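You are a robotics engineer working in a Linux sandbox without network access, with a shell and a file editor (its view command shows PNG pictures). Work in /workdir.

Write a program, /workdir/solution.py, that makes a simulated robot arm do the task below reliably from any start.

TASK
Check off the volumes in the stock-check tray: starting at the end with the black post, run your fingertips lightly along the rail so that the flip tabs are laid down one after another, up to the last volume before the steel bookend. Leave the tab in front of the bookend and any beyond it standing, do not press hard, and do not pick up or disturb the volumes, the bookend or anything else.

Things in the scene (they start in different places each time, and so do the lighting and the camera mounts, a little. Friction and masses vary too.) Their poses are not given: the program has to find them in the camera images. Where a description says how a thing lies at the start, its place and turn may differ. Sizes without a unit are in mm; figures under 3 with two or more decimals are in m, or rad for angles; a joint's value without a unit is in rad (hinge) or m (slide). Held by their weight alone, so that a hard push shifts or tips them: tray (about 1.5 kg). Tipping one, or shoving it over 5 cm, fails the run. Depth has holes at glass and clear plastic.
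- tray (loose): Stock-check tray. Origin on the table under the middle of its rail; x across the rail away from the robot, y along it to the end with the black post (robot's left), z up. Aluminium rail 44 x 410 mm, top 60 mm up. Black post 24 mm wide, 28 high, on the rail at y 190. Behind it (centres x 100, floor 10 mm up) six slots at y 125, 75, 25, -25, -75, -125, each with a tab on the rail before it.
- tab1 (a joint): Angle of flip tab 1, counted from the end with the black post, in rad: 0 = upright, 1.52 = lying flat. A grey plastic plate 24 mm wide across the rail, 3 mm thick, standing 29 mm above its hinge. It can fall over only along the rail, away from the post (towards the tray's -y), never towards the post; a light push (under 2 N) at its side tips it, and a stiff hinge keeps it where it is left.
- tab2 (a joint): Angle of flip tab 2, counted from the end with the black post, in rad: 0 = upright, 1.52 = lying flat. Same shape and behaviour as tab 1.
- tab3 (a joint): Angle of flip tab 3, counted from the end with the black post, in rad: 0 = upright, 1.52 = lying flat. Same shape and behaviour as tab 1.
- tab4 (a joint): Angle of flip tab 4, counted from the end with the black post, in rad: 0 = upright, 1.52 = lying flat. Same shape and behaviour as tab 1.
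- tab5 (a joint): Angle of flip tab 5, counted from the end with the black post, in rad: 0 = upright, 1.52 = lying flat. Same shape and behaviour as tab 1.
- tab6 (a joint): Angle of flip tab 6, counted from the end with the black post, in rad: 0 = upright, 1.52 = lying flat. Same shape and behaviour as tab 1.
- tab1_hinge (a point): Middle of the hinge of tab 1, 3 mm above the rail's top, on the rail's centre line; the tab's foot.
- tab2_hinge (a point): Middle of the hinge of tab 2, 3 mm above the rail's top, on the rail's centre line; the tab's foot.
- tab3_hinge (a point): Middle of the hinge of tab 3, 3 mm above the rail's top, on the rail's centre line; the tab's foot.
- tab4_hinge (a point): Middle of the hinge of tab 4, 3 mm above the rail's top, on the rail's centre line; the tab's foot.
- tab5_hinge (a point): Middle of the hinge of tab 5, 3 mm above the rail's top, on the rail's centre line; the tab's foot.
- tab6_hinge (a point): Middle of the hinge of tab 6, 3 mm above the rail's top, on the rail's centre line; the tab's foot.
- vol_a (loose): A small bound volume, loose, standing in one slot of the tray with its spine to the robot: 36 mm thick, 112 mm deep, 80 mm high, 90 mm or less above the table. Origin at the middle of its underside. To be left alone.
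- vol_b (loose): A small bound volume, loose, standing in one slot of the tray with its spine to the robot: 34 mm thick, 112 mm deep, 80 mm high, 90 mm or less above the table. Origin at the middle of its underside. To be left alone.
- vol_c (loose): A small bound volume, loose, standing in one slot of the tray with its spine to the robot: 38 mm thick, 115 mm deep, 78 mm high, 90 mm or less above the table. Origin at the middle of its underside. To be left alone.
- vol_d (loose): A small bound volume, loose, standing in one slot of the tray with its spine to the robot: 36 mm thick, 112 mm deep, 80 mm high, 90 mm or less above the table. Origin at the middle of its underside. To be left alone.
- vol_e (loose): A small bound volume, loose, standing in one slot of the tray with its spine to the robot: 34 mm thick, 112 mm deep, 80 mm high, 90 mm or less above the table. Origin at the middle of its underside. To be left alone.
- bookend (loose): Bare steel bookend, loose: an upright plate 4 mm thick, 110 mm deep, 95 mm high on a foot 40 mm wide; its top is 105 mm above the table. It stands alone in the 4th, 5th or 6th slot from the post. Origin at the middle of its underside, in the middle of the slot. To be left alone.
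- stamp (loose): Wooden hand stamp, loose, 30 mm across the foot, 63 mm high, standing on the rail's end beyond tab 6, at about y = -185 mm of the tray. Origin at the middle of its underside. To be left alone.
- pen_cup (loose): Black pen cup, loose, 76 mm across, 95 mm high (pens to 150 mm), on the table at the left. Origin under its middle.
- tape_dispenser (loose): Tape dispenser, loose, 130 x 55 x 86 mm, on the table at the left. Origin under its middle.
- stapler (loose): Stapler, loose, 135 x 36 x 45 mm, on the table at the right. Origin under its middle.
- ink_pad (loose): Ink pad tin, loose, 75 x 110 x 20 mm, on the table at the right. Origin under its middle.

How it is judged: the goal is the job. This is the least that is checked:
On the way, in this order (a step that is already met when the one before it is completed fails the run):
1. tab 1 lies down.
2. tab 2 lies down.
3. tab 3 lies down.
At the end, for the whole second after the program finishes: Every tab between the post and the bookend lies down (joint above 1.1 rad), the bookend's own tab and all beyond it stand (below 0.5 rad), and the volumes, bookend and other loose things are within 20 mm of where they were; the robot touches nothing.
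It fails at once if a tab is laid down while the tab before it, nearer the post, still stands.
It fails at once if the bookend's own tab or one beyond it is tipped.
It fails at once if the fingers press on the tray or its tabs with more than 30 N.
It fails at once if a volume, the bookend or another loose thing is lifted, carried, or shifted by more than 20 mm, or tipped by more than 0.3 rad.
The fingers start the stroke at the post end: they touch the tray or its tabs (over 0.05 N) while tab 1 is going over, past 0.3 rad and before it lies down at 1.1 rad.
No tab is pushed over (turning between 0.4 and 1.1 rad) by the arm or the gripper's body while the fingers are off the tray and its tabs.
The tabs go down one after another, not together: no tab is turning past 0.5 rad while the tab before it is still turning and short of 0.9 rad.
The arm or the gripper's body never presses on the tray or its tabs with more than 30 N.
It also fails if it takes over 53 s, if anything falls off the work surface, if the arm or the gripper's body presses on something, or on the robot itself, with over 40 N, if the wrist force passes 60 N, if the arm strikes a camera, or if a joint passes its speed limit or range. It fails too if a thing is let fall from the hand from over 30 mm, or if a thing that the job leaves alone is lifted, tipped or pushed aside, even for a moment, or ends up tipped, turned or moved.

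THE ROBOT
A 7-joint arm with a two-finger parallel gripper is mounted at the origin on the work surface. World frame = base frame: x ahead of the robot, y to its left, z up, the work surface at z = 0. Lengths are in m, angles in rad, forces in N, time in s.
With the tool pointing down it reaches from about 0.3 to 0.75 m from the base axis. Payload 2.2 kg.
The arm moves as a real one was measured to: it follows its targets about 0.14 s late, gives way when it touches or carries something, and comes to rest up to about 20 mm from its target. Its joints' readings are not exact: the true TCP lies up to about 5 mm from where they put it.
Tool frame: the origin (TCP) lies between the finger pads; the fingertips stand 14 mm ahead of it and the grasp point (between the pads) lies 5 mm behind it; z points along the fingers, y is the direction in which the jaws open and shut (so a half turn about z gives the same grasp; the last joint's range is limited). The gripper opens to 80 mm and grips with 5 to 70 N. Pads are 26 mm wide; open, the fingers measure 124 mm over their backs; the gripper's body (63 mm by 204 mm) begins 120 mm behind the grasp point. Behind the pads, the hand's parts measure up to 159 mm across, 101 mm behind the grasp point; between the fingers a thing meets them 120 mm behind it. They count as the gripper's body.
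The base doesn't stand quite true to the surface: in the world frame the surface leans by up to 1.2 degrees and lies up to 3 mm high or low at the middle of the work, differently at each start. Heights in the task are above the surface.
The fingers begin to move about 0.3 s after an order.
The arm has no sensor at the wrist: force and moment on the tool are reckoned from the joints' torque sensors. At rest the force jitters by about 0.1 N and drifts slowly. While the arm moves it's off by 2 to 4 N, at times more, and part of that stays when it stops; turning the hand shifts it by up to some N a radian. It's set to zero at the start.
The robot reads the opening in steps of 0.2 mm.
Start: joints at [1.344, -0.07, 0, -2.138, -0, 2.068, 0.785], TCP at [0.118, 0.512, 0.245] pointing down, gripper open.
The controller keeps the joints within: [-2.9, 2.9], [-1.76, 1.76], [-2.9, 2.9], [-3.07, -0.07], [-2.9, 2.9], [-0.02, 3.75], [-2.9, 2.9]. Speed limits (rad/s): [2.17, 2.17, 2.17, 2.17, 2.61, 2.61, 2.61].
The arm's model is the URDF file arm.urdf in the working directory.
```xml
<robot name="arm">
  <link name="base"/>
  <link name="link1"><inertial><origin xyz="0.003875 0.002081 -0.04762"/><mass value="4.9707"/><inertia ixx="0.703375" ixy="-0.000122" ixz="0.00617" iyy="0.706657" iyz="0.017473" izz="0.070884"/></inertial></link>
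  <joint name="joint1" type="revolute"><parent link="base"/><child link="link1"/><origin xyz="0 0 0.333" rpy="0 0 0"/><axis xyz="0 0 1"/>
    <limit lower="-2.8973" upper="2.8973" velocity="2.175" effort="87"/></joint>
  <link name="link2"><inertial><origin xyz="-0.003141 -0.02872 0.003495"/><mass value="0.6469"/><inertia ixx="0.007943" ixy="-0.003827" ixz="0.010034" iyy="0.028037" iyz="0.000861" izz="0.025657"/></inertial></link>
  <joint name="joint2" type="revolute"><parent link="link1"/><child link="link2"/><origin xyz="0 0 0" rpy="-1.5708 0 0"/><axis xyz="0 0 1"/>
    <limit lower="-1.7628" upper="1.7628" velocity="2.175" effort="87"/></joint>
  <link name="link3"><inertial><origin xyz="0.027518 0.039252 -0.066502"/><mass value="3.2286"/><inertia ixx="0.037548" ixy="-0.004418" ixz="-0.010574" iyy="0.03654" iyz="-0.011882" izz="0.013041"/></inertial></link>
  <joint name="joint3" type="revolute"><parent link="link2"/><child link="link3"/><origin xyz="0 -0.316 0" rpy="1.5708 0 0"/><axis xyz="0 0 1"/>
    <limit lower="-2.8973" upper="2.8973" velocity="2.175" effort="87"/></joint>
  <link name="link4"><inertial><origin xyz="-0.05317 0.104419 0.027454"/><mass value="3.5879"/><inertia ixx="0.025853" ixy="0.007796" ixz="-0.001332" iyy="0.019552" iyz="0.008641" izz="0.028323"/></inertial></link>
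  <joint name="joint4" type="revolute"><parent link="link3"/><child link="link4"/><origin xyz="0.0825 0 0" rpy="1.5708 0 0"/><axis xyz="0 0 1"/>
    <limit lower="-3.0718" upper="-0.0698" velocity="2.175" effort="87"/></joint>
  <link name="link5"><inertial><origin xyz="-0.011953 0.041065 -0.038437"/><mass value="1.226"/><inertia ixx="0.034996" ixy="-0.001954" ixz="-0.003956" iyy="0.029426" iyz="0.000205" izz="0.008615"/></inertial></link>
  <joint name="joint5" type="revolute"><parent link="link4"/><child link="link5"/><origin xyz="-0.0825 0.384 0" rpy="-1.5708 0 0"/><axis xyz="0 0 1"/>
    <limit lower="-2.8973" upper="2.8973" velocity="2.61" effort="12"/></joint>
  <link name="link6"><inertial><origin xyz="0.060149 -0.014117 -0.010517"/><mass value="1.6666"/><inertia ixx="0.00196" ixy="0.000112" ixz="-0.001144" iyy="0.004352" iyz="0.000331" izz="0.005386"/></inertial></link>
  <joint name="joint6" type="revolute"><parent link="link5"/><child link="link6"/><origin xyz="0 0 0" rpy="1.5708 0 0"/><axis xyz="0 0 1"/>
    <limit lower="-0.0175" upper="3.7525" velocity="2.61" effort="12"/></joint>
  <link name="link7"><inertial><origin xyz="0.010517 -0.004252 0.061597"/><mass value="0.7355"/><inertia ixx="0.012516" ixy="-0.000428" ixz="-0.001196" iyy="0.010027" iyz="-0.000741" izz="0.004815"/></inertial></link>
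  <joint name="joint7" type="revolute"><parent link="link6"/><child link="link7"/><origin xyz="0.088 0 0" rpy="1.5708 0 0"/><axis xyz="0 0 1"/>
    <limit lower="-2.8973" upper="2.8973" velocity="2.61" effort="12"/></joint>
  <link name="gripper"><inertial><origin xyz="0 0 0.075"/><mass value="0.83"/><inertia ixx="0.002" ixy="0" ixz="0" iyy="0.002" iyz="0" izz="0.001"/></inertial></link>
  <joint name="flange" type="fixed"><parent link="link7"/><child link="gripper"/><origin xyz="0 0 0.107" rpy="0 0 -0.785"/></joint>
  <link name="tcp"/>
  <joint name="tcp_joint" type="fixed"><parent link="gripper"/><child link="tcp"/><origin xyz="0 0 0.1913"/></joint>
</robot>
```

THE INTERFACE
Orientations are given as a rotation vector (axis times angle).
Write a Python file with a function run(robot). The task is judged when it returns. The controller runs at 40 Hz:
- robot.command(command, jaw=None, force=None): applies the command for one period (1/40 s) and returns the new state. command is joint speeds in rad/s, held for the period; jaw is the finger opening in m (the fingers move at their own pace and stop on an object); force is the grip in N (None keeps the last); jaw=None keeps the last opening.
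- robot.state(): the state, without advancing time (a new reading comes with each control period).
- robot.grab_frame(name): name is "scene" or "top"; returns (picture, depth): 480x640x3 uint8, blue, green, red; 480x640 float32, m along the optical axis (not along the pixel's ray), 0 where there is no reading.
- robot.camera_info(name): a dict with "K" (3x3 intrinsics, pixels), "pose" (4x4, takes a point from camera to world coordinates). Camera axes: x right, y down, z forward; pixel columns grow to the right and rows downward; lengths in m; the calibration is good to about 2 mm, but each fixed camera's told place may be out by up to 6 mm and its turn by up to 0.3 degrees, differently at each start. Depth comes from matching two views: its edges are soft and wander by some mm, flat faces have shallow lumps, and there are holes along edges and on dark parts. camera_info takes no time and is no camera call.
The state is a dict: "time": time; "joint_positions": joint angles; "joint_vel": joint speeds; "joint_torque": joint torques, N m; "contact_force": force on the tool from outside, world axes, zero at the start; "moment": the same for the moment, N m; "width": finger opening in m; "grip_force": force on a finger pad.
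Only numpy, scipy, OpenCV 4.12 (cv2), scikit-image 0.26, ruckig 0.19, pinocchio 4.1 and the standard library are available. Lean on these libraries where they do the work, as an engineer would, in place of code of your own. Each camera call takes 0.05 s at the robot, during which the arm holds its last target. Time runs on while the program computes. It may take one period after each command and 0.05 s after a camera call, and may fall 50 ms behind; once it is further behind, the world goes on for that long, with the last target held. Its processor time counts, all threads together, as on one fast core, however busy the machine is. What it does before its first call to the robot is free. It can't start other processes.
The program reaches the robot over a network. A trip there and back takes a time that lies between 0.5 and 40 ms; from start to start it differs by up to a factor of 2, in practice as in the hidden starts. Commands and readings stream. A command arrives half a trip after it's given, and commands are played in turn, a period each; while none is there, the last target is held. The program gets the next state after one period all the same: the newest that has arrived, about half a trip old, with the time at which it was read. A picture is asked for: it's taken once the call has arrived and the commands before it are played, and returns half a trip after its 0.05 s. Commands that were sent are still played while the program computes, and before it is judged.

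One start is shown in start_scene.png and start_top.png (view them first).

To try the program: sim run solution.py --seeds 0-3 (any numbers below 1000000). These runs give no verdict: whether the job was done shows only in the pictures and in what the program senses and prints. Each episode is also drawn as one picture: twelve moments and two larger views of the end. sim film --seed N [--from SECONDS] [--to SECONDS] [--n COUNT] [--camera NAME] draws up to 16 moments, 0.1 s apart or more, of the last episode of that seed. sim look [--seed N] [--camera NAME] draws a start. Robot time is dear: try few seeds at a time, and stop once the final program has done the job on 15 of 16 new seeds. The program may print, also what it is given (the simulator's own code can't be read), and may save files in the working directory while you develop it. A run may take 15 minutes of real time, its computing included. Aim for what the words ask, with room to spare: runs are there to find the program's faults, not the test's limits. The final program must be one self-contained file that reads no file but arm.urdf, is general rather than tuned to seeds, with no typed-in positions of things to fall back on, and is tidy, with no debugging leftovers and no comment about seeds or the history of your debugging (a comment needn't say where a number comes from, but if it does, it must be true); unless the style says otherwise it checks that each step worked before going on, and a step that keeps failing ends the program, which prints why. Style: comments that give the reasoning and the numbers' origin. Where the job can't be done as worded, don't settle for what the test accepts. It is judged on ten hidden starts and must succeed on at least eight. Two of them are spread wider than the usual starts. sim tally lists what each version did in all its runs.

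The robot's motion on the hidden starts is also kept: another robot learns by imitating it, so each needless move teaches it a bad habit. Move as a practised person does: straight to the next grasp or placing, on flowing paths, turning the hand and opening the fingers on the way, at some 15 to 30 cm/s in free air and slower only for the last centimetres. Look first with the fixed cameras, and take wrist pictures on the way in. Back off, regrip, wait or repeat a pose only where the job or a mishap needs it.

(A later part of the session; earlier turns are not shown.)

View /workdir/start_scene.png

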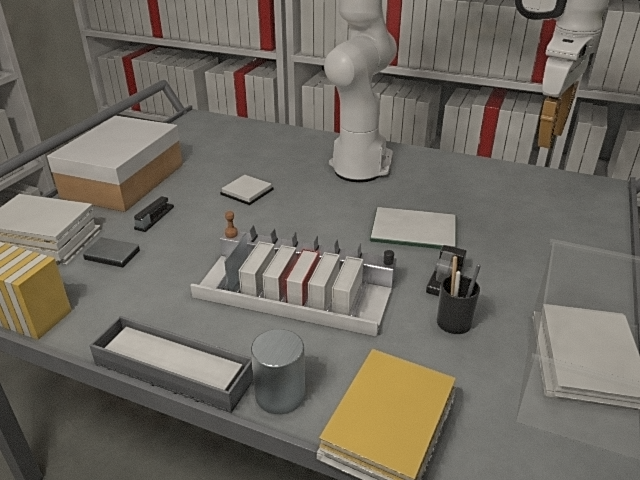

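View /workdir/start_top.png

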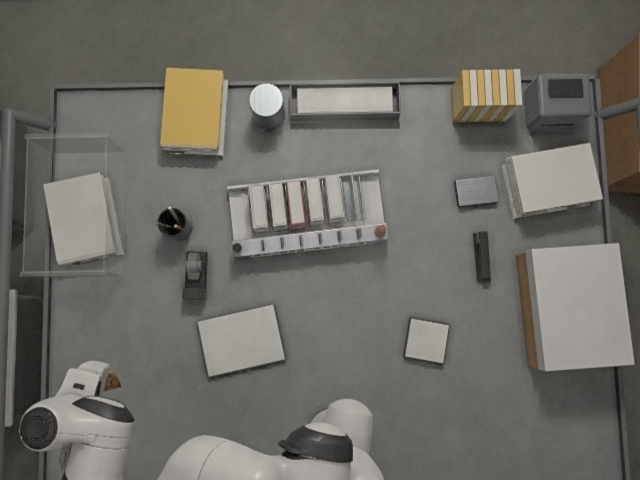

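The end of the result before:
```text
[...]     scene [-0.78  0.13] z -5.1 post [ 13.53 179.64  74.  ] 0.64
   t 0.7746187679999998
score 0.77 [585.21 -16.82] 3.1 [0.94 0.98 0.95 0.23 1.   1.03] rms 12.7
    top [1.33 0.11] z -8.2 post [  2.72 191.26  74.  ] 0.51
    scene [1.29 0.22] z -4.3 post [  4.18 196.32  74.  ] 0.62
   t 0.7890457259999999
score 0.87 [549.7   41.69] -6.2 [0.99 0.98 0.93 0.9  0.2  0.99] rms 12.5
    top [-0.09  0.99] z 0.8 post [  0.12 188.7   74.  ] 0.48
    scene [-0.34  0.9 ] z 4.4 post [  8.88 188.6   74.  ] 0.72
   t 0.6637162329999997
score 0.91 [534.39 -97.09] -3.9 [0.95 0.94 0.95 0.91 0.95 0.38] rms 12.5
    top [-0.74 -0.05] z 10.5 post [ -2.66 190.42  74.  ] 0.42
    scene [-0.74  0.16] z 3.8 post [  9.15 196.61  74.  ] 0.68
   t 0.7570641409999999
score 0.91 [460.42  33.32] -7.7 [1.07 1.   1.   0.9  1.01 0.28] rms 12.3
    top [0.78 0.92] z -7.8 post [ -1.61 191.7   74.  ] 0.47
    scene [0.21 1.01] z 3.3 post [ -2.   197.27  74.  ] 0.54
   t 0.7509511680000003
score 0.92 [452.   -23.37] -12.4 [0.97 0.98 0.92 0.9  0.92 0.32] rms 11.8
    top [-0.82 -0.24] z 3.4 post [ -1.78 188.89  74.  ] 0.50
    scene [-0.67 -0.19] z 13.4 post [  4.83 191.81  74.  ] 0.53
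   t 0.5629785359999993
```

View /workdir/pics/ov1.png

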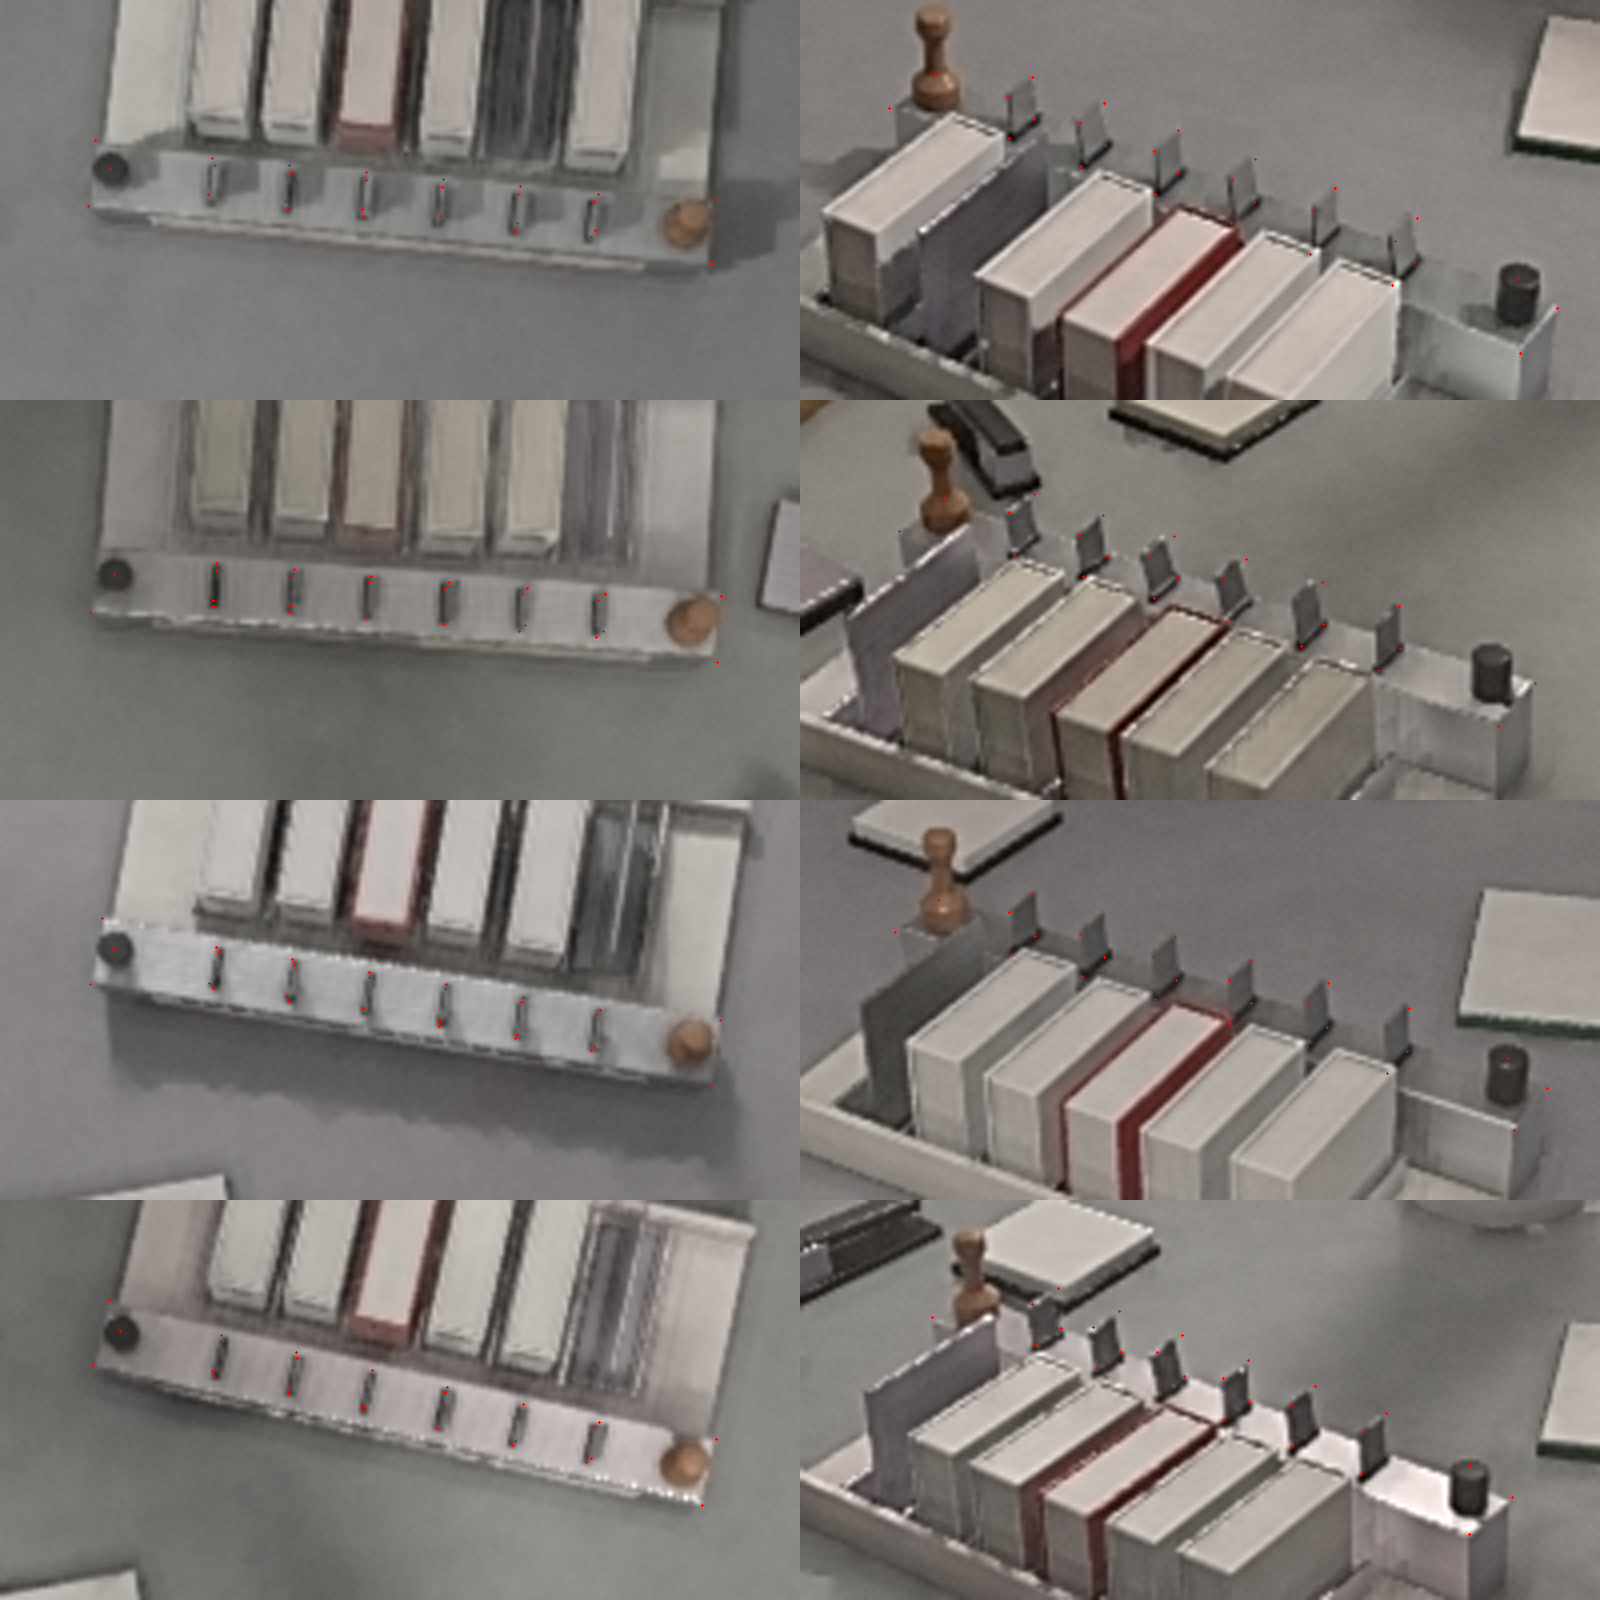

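```bash
cd /workdir; mkdir -p logs; cat > dry_tail.py <<'E'
import pinocchio as pin, pickle
from scipy.spatial.transform import Rotation, Slerp
DT=1/40
def run(robot):
    model=pin.buildModelFromUrdf("arm.urdf"); data=model.createData(); fid=model.getFrameId("tcp")
    def fk(q):
        pin.framesForwardKinematics(model,data,q); M=data.oMf[fid]; return M.translation+0.014*M.rotation[:,2],M.rotation.copy()
    def ik(q,p,R):
        for _ in range(3):
            pc,Rc=fk(q); J=pin.computeFrameJacobian(model,data,q,fid,pin.LOCAL_WORLD_ALIGNED)
            q=q+np.linalg.pinv(J)@np.r_[p-0.014*R[:,2]-pc+0.014*Rc[:,2],pin.log3(R@Rc.T)]
        return q
    tpl=templates()
    V={n:View(robot.camera_info(n),[robot.grab_frame(n) for _ in range(2)]) for n in('top','scene')}
    pl=fit_table(V['top']); sc,pose,fill,rms=find_tray(V['top'],pl,tpl); T=frame(pose,pl)
    q=robot.state()['joint_positions'].copy(); log=[]; pics=[]
    def go(p1,R1,dur,hold=0.0):
        nonlocal q
        p0,R0=fk(q); w=pin.log3(R1@R0.T); n=int(dur/DT)
        for i in range(1,n+1+int(hold/DT)):
            u=min(i/n,1); s=u**3*(10-15*u+6*u*u)
            qn=ik(q,p0+s*(p1-p0),pin.exp3(s*w)@R0); st=robot.command((qn-q)/DT,jaw=0.0,force=10); q=qn
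            log.append((st,q.copy()))
    R=T[:3,:3]@np.array([[0,1,0],[1,0,0],[0,0,-1.]])
    def pic(): pics.append((robot.state(),robot.grab_frame('scene'),robot.grab_frame('top')))
    go(app(T,[0,.152,.125]),R,2.2,1.0); pic()
    go(app(T,[0,-.09,.125]),R,3.5,1.0); pic()
    go(app(T,[0,.152,.125]),R@pin.exp3(np.array([0,0,np.pi/2])),2.2,1.0); pic()
    pickle.dump((log,pics,T,V['scene'].K,V['scene'].pose),open('logs/dry.pkl','wb'))
E
cat perc.py dry_tail.py > dry.py; sim run dry.py --seeds 1
cat > an.py <<'E'
import pickle,numpy as np,cv2,pinocchio as pin
np.set_printoptions(precision=1,suppress=True,linewidth=180)
model=pin.buildModelFromUrdf("arm.urdf"); data=model.createData(); fid=model.getFrameId("tcp")
def fk(q):
    pin.framesForwardKinematics(model,data,q); M=data.oMf[fid]; return M.translation+0.014*M.rotation[:,2]
log,pics,T,K,C=pickle.load(open('logs/dry.pkl','rb'))
Ti=np.linalg.inv(T); L=lambda p:(Ti[:3,:3]@p+Ti[:3,3])*1e3
for i in range(6,len(log),5):
    s,q=log[i]; qd=log[i-6][1]
    print('%.2f'%s['time'],L(fk(qd)),L(fk(s['joint_positions']))-L(fk(qd)),(s['joint_positions']-qd)*1e3,s['contact_force'],'%.4f'%s['width'])
o=[]
for s,sc,tp in pics:
    p=fk(s['joint_positions']); c=K@(C[:3,:3].T@(p-C[:3,3])); c=c[:2]/c[2]; a=c.astype(int)-[45,100]
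    im=cv2.resize(sc[0][a[1]:a[1]+150,a[0]:a[0]+90],None,fx=6,fy=6,interpolation=cv2.INTER_CUBIC)
    cv2.circle(im,tuple(((c-a+.5)*6).astype(int)),3,(0,0,255),-1); o.append(im)
cv2.imwrite('pics/f.png',np.hstack(o))
E
python3 an.py
```

View /workdir/pics/f.png

```text
seed 1: ran (13.02 s, 0.14 s of it while the program computed)
  peaks (forces smoothed over 0.04 s; joint_speed as a share of its limit): {'wrist_N': 1.24, 'joint_speed': 0.63}
seed 1 drawn, picture: /workdir/pics/film_9_1.png
1 run
0.58 [-343.8  588.   225.7] [-0.  0.  0.] [ 0.  0.  0.  0.  0. -0.  0.] [-0.1  0.  -0. ] 0.0805
0.71 [-342.8  586.8  225.4] [-0.7  0.6 -0.1] [ 1.2  1.7  0.4  1.9  0.1 -1.1  4. ] [-1.   0.2 -0.5] 0.0805
0.83 [-338.2  581.   224. ] [-1.8  2.2 -1.1] [ 4.4  9.4  0.4  9.5  0.5 -6.3 10.3] [-0.1  1.9  0.6] 0.0736
0.96 [-328.3  568.5  221.1] [-1.4  4.2 -3.1] [  6.2  24.6  -0.4  23.7   1.8 -14.6  11.4] [-1.1  1.7 -0.5] 0.0615
1.08 [-312.2  548.   216.4] [ 0.9  6.5 -5. ] [  5.7  40.2  -2.   37.2   5.2 -18.    9.1] [-0.1  1.7  0.9] 0.0491
1.21 [-289.8  519.5  209.8] [ 3.4  7.6 -5.6] [  3.9  49.4  -4.   45.4  11.5 -19.5   4.5] [-0.4  1.7  0.5] 0.0365
1.33 [-261.7  484.   201.6] [ 5.9  6.4 -5. ] [  1.8  51.1  -6.   47.5  14.9 -19.8   0.7] [0.5 0.8 0.9] 0.0240
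1.46 [-229.2  442.7  192.1] [ 7.3  3.9 -3.9] [ -0.   46.4  -7.5  43.8  17.  -18.6  -1.9] [-0.5  2.5 -0.3] 0.0116
1.58 [-193.8  397.8  181.7] [ 6.2  1.2 -2.5] [ -1.5  34.5  -8.3  33.5  19.9 -16.2  -4.1] [ 1.4  2.1 -1.1] 0.0013
1.71 [-157.3  351.5  171. ] [ 1.7 -1.6  1.5] [ -2.6   7.   -8.5  13.8  18.7 -15.4  -3.8] [ 1.2  1.1 -0.1] 0.0005
1.83 [-121.5  306.1  160.6] [-3.8 -5.7  3.9] [ -3.6 -23.8  -8.1 -13.4  -0.8  -8.6   4.6] [ 0.9  0.8 -0.2] 0.0005
1.96 [-88.2 263.9 150.8] [-10.3  -7.6   4.4] [ -3.9 -47.2  -7.1 -38.2 -17.9  -1.2  14.3] [1.4 1.7 0. ] 0.0005
2.08 [-59.2 227.1 142.3] [-13.8  -6.3   4.8] [ -2.8 -56.8  -5.5 -49.5 -23.    3.   18.8] [ 1.7  2.8 -1.1] 0.0005
2.21 [-35.6 197.1 135.4] [-13.7  -4.9   4.3] [ -1.  -54.   -3.6 -50.2 -25.5   6.9  21.9] [3.4 2.  0.2] 0.0005
2.33 [-18.2 175.  130.3] [-11.2  -4.2   2.4] [  0.1 -43.2  -1.3 -45.8 -26.6  14.1  23.9] [ 3.   1.7 -0.4] 0.0005
2.46 [ -7.  160.9 127.1] [-8.1 -4.4 -0.3] [  1.  -29.8  -0.1 -39.1 -26.9  20.8  24.7] [ 1.6  1.6 -1.3] 0.0005
2.58 [ -1.5 153.9 125.4] [-5.2 -4.8 -2.3] [  2.2 -18.3  -0.4 -31.8 -26.9  24.7  24.7] [ 2.6  2.7 -0.5] 0.0005
2.71 [ -0. 152. 125.] [-3.2 -4.6 -3. ] [  3.5 -11.5  -0.5 -25.9 -26.9  25.9  24.4] [ 1.7  3.5 -0.3] 0.0005
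2.83 [ -0. 152. 125.] [-2.2 -4.4 -2.5] [  3.6 -10.4  -0.5 -23.3 -26.9  25.3  23.7] [ 1.2  3.6 -0.9] 0.0005
2.96 [ -0. 152. 125.] [-1.9 -4.3 -2.1] [  3.6 -10.4  -0.5 -22.3 -26.9  24.7  23.4] [ 0.6  3.3 -0.5] 0.0005
3.08 [  0. 152. 125.] [-1.9 -4.3 -2.1] [  3.6 -10.4  -0.5 -22.2 -26.9  24.6  23.3] [ 0.8  3.2 -0.4] 0.0005
3.21 [ -0. 152. 125.] [-1.9 -4.3 -2.1] [  3.6 -10.4  -0.5 -22.2 -26.9  24.6  23.3] [ 1.1  3.3 -0.8] 0.0005
3.33 [ -0. 152. 125.] [-1.9 -4.3 -2.1] [  3.6 -10.4  -0.5 -22.2 -26.9  24.5  23.2] [ 0.7  3.3 -0.5] 0.0005
3.46 [ -0. 152. 125.] [-1.9 -4.3 -2.1] [  3.6 -10.4  -0.5 -22.2 -26.9  24.5  23.2] [ 0.7  3.2 -0.3] 0.0005
3.58 [  0. 152. 125.] [-1.9 -4.3 -2.1] [  3.6 -10.4  -0.5 -22.2 -26.9  24.5  23.2] [ 0.7  3.5 -0.6] 0.0005
3.84 [ -0. 152. 125.] [-1.9 -4.3 -2.1] [  3.6 -10.4  -0.5 -22.2 -26.9  24.5  23.2] [ 0.8  3.5 -0.5] 0.0005
3.97 [ -0. 152. 125.] [-1.9 -4.3 -2.1] [  3.7 -10.4  -0.5 -22.2 -26.9  24.5  23.2] [ 1.1  3.6 -0.4] 0.0005
4.09 [ -0.  151.6 125. ] [-1.9 -3.9 -2.1] [  4.1 -10.3  -0.3 -22.1 -27.   24.5  23.6] [ 0.7  4.  -0.8] 0.0005
4.22 [ -0.  150.3 125. ] [-1.9 -2.8 -2.1] [  5.3 -10.3   0.4 -21.9 -27.1  24.5  24.7] [ 0.6  3.5 -1. ] 0.0005
4.34 [  0.  147.8 125. ] [-1.9 -1.8 -2.1] [  5.6 -10.2   1.9 -21.4 -27.4  24.4  25.8] [ 0.   4.2 -1.2] 0.0005
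4.47 [ -0.  143.7 125. ] [-1.7 -1.4 -2. ] [  4.3 -10.1   3.7 -20.8 -27.7  24.2  26.2] [ 1.   2.6 -0.9] 0.0005
4.59 [  0. 138. 125.] [-1.5 -1.6 -1.8] [  3.2 -10.2   4.3 -20.1 -27.8  23.6  25.8] [ 1.2  3.3 -0.3] 0.0005
4.72 [  0.  130.5 125. ] [-1.4 -1.9 -1.4] [  2.7 -10.5   4.1 -19.5 -27.8  23.   25.2] [ 1.7  4.1 -0.5] 0.0005
4.84 [ -0.  121.2 125. ] [-1.4 -2.  -1. ] [  2.4 -11.3   4.  -19.3 -27.8  22.3  24.8] [2.8 2.9 1.1] 0.0005
4.97 [ -0.  110.2 125. ] [-1.6 -2.  -0.5] [  2.2 -12.8   3.9 -19.8 -27.9  21.9  24.5] [ 2.3  2.  -0.6] 0.0005
5.09 [  0.   97.7 125. ] [-2.  -1.9 -0.2] [  2.1 -14.9   3.9 -21.4 -28.   22.1  24.2] [2.  3.4 0.8] 0.0005
5.22 [ -0.  84. 125.] [-2.7 -1.9 -0.2] [  2.2 -17.2   3.7 -24.3 -28.1  23.4  23.8] [2.7 4.3 0.2] 0.0005
5.34 [ -0.   69.1 125. ] [-3.7 -1.8 -0.5] [  2.3 -19.6   3.7 -28.1 -28.2  25.2  23.5] [1.8 2.7 0.2] 0.0005
5.47 [  0.   53.5 125. ] [-4.3 -1.7 -0.5] [  2.3 -21.5   3.7 -30.4 -28.2  26.3  23.2] [ 1.9  3.  -0.1] 0.0005
5.59 [ -0.   37.5 125. ] [-4.5 -1.5 -0.4] [  2.3 -22.7   3.8 -31.6 -28.2  26.7  23. ] [ 0.4  3.5 -0.1] 0.0005
5.72 [  0.   21.3 125. ] [-4.7 -1.4 -0.3] [  2.3 -23.5   4.  -32.3 -28.1  27.1  22.9] [ 1.6  2.4 -0.5] 0.0005
5.84 [ -0.    5.3 125. ] [-4.9 -1.2 -0.3] [  2.2 -24.1   4.2 -33.  -28.1  27.4  22.8] [1.7 2.9 0.3] 0.0005
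5.97 [  0.  -10.2 125. ] [-5.  -1.  -0.4] [  2.2 -24.5   4.6 -33.5 -28.   27.7  22.8] [0.8 3.1 0.2] 0.0005
6.09 [ -0.  -24.8 125. ] [-5.1 -0.8 -0.4] [  2.2 -24.7   5.  -33.9 -28.   28.   22.9] [ 2.4  3.5 -0.4] 0.0005
6.22 [  0.  -38.4 125. ] [-5.1 -0.6 -0.5] [  2.2 -24.7   5.4 -34.1 -28.1  28.1  23. ] [1.5 3.2 0.3] 0.0005
6.34 [  0.  -50.5 125. ] [-5.1 -0.4 -0.5] [  2.1 -24.5   5.9 -34.  -28.1  28.2  23.2] [ 1.3  2.5 -0.7] 0.0005
6.47 [  0.  -61.2 125. ] [-5.  -0.3 -0.6] [  2.1 -24.    6.3 -33.7 -28.1  28.3  23.4] [ 2.9  2.6 -1. ] 0.0005
6.59 [ -0.  -70.1 125. ] [-4.8 -0.1 -0.8] [  2.1 -23.4   6.8 -33.2 -28.2  28.2  23.6] [ 3.   2.8 -0.2] 0.0005
6.72 [ -0.  -77.3 125. ] [-4.6  0.  -0.9] [  2.  -22.6   7.3 -32.5 -28.2  28.   23.9] [ 1.8  2.8 -0.3] 0.0005
6.84 [ -0.  -82.7 125. ] [-4.4  0.1 -1. ] [  2.  -21.8   7.7 -31.6 -28.3  27.8  24.2] [ 2.2  3.9 -0.8] 0.0005
6.97 [  0.  -86.4 125. ] [-4.1  0.3 -1.1] [  2.1 -20.9   8.  -30.7 -28.3  27.5  24.5] [3.7 3.4 0.5] 0.0005
7.09 [ -0.  -88.7 125. ] [-3.9  0.4 -1.2] [  2.3 -20.1   8.1 -29.8 -28.3  27.2  24.9] [ 2.8  2.3 -0.2] 0.0005
7.22 [  0.  -89.7 125. ] [-3.7  0.5 -1.2] [  2.5 -19.4   8.2 -29.  -28.4  27.   25.1] [2.  2.5 0.2] 0.0005
7.34 [  0. -90. 125.] [-3.5  0.6 -1.2] [  2.8 -19.    8.2 -28.5 -28.4  26.7  25.4] [1.7 2.6 0.1] 0.0005
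7.47 [  0. -90. 125.] [-3.4  0.6 -1.2] [  2.8 -18.8   8.2 -28.2 -28.4  26.6  25.4] [1.5 2.1 0.3] 0.0005
7.59 [ -0. -90. 125.] [-3.4  0.6 -1.2] [  2.8 -18.8   8.2 -28.1 -28.4  26.5  25.4] [1.3 2.2 0.2] 0.0005
7.72 [  0. -90. 125.] [-3.4  0.6 -1.2] [  2.8 -18.8   8.2 -28.1 -28.4  26.5  25.4] [1.5 2.3 0.4] 0.0005
7.84 [  0. -90. 125.] [-3.4  0.6 -1.2] [  2.8 -18.8   8.2 -28.1 -28.4  26.5  25.4] [1.5 2.4 0.3] 0.0005
7.97 [  0. -90. 125.] [-3.4  0.6 -1.2] [  2.8 -18.8   8.2 -28.1 -28.4  26.5  25.4] [1.8 2.1 0.3] 0.0005
8.09 [  0. -90. 125.] [-3.4  0.6 -1.2] [  2.8 -18.8   8.2 -28.1 -28.4  26.5  25.4] [1.6 2.1 0.5] 0.0005
8.22 [  0. -90. 125.] [-3.4  0.6 -1.2] [  2.8 -18.8   8.2 -28.1 -28.4  26.5  25.4] [1.6 2.3 0.2] 0.0005
8.47 [  0. -90. 125.] [-3.4  0.6 -1.2] [  2.8 -18.8   8.2 -28.1 -28.4  26.5  25.4] [1.7 2.1 0.4] 0.0005
8.60 [  0.  -89.9 125. ] [-3.4  0.6 -1.2] [  2.5 -18.7   8.3 -28.  -27.9  26.4  24.6] [1.4 2.5 0.4] 0.0005
8.72 [  0.  -88.4 125. ] [-3.2 -0.3 -1.2] [ -1.4 -17.4   9.7 -25.9 -25.   25.3  12.9] [1.5 2.5 0. ] 0.0005
8.85 [ -0.  -83.8 125. ] [-2.8 -3.4 -1.3] [-11.9 -13.5  14.1 -19.4 -21.8  22.2  -1.7] [1.6 2.3 0.9] 0.0005
8.97 [ -0.  -75.1 125. ] [-0.9 -5.8 -1.3] [-23.1  -6.3  21.2  -7.6 -20.9  17.3  -6.5] [ 1.5  2.6 -0.5] 0.0005
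9.10 [  0. -62. 125.] [ 2.4 -6.7 -1.2] [-28.    4.   25.    7.1 -19.8  11.2  -7.4] [1.1 0.3 0.1] 0.0005
9.22 [ -0.  -44.5 125. ] [ 4.8 -6.7 -2.5] [-27.8  16.6  25.2  20.1 -18.3   4.4  -8. ] [ 2.2  1.8 -0.3] 0.0005
9.35 [  0.  -23.4 125. ] [ 6.1 -6.6 -4.6] [-26.4  29.9  24.1  31.2 -16.7  -2.9  -9.4] [0.9 0.8 0.1] 0.0005
9.47 [  0.    0.4 125. ] [ 6.6 -6.2 -5.9] [-25.3  39.2  23.4  38.7 -15.4  -9.7 -11.5] [ 0.5 -0.1 -0.1] 0.0005
9.60 [ -0.   25.8 125. ] [ 6.5 -5.3 -5.9] [-24.4  42.1  23.1  41.9 -14.9 -15.4 -13.9] [ 0.  -0.1 -0.1] 0.0005
9.72 [  0.   51.5 125. ] [ 6.  -4.4 -5.2] [-23.5  40.4  22.9  41.4 -16.  -18.7 -16. ] [-1.2 -0.8  0.6] 0.0005
9.85 [  0.   76.1 125. ] [ 5.2 -3.9 -4.5] [-22.7  37.1  22.7  38.7 -17.9 -19.4 -17.7] [-2.9 -0.7 -0.1] 0.0005
9.97 [ -0.   98.5 125. ] [ 4.5 -3.6 -4.3] [-21.9  34.1  22.2  35.5 -18.6 -19.  -19.5] [-4.  -0.2 -0. ] 0.0005
10.10 [  0.  117.5 125. ] [ 3.8 -3.5 -4.4] [-21.2  32.1  21.6  32.6 -18.8 -18.2 -20.9] [-4.1 -0.1  0.3] 0.0005
10.22 [  0.  132.4 125. ] [ 3.2 -3.5 -4.3] [-20.8  29.4  21.   29.6 -19.1 -16.9 -21.4] [-5.3 -0.2 -1.4] 0.0005
10.35 [ -0.  142.9 125. ] [ 2.9 -3.8 -3.9] [-20.7  26.7  20.3  27.1 -19.4 -15.7 -21.1] [-4.8 -0.6  0.7] 0.0005
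10.47 [  0. 149. 125.] [ 2.7 -4.4 -3.6] [-20.9  24.7  19.4  25.2 -19.3 -14.7 -20. ] [-4.   1.4  0.5] 0.0005
10.60 [ -0.  151.6 125. ] [ 2.6 -5.2 -3.5] [-21.6  23.8  18.5  24.3 -18.8 -14.3 -17.9] [-4.2  0.8 -0.7] 0.0005
10.72 [ -0. 152. 125.] [ 2.5 -6.  -3.5] [-22.1  23.7  17.4  23.9 -18.  -14.3 -15.2] [-4.1 -0.4 -0.5] 0.0005
10.85 [ -0. 152. 125.] [ 2.5 -6.7 -3.4] [-22.1  23.7  16.1  23.5 -17.5 -14.3 -14.2] [-4.   0.3  0.1] 0.0005
10.97 [  0. 152. 125.] [ 2.4 -6.9 -3.4] [-22.1  23.7  15.8  23.4 -17.3 -14.3 -13.8] [-3.7  0.2  0.2] 0.0005
11.10 [ -0. 152. 125.] [ 2.4 -6.9 -3.4] [-22.1  23.7  15.8  23.4 -17.3 -14.3 -13.6] [-3.7  0.3 -0.1] 0.0005
11.22 [  0. 152. 125.] [ 2.4 -6.9 -3.4] [-22.1  23.7  15.8  23.4 -17.3 -14.3 -13.5] [-3.8  0.1 -0.3] 0.0005
11.35 [ -0. 152. 125.] [ 2.4 -6.9 -3.4] [-22.1  23.7  15.8  23.4 -17.3 -14.3 -13.5] [-3.5  0.2 -0.5] 0.0005
11.47 [  0. 152. 125.] [ 2.4 -6.9 -3.4] [-22.1  23.7  15.8  23.4 -17.3 -14.3 -13.5] [-3.7  0.  -0.2] 0.0005
```

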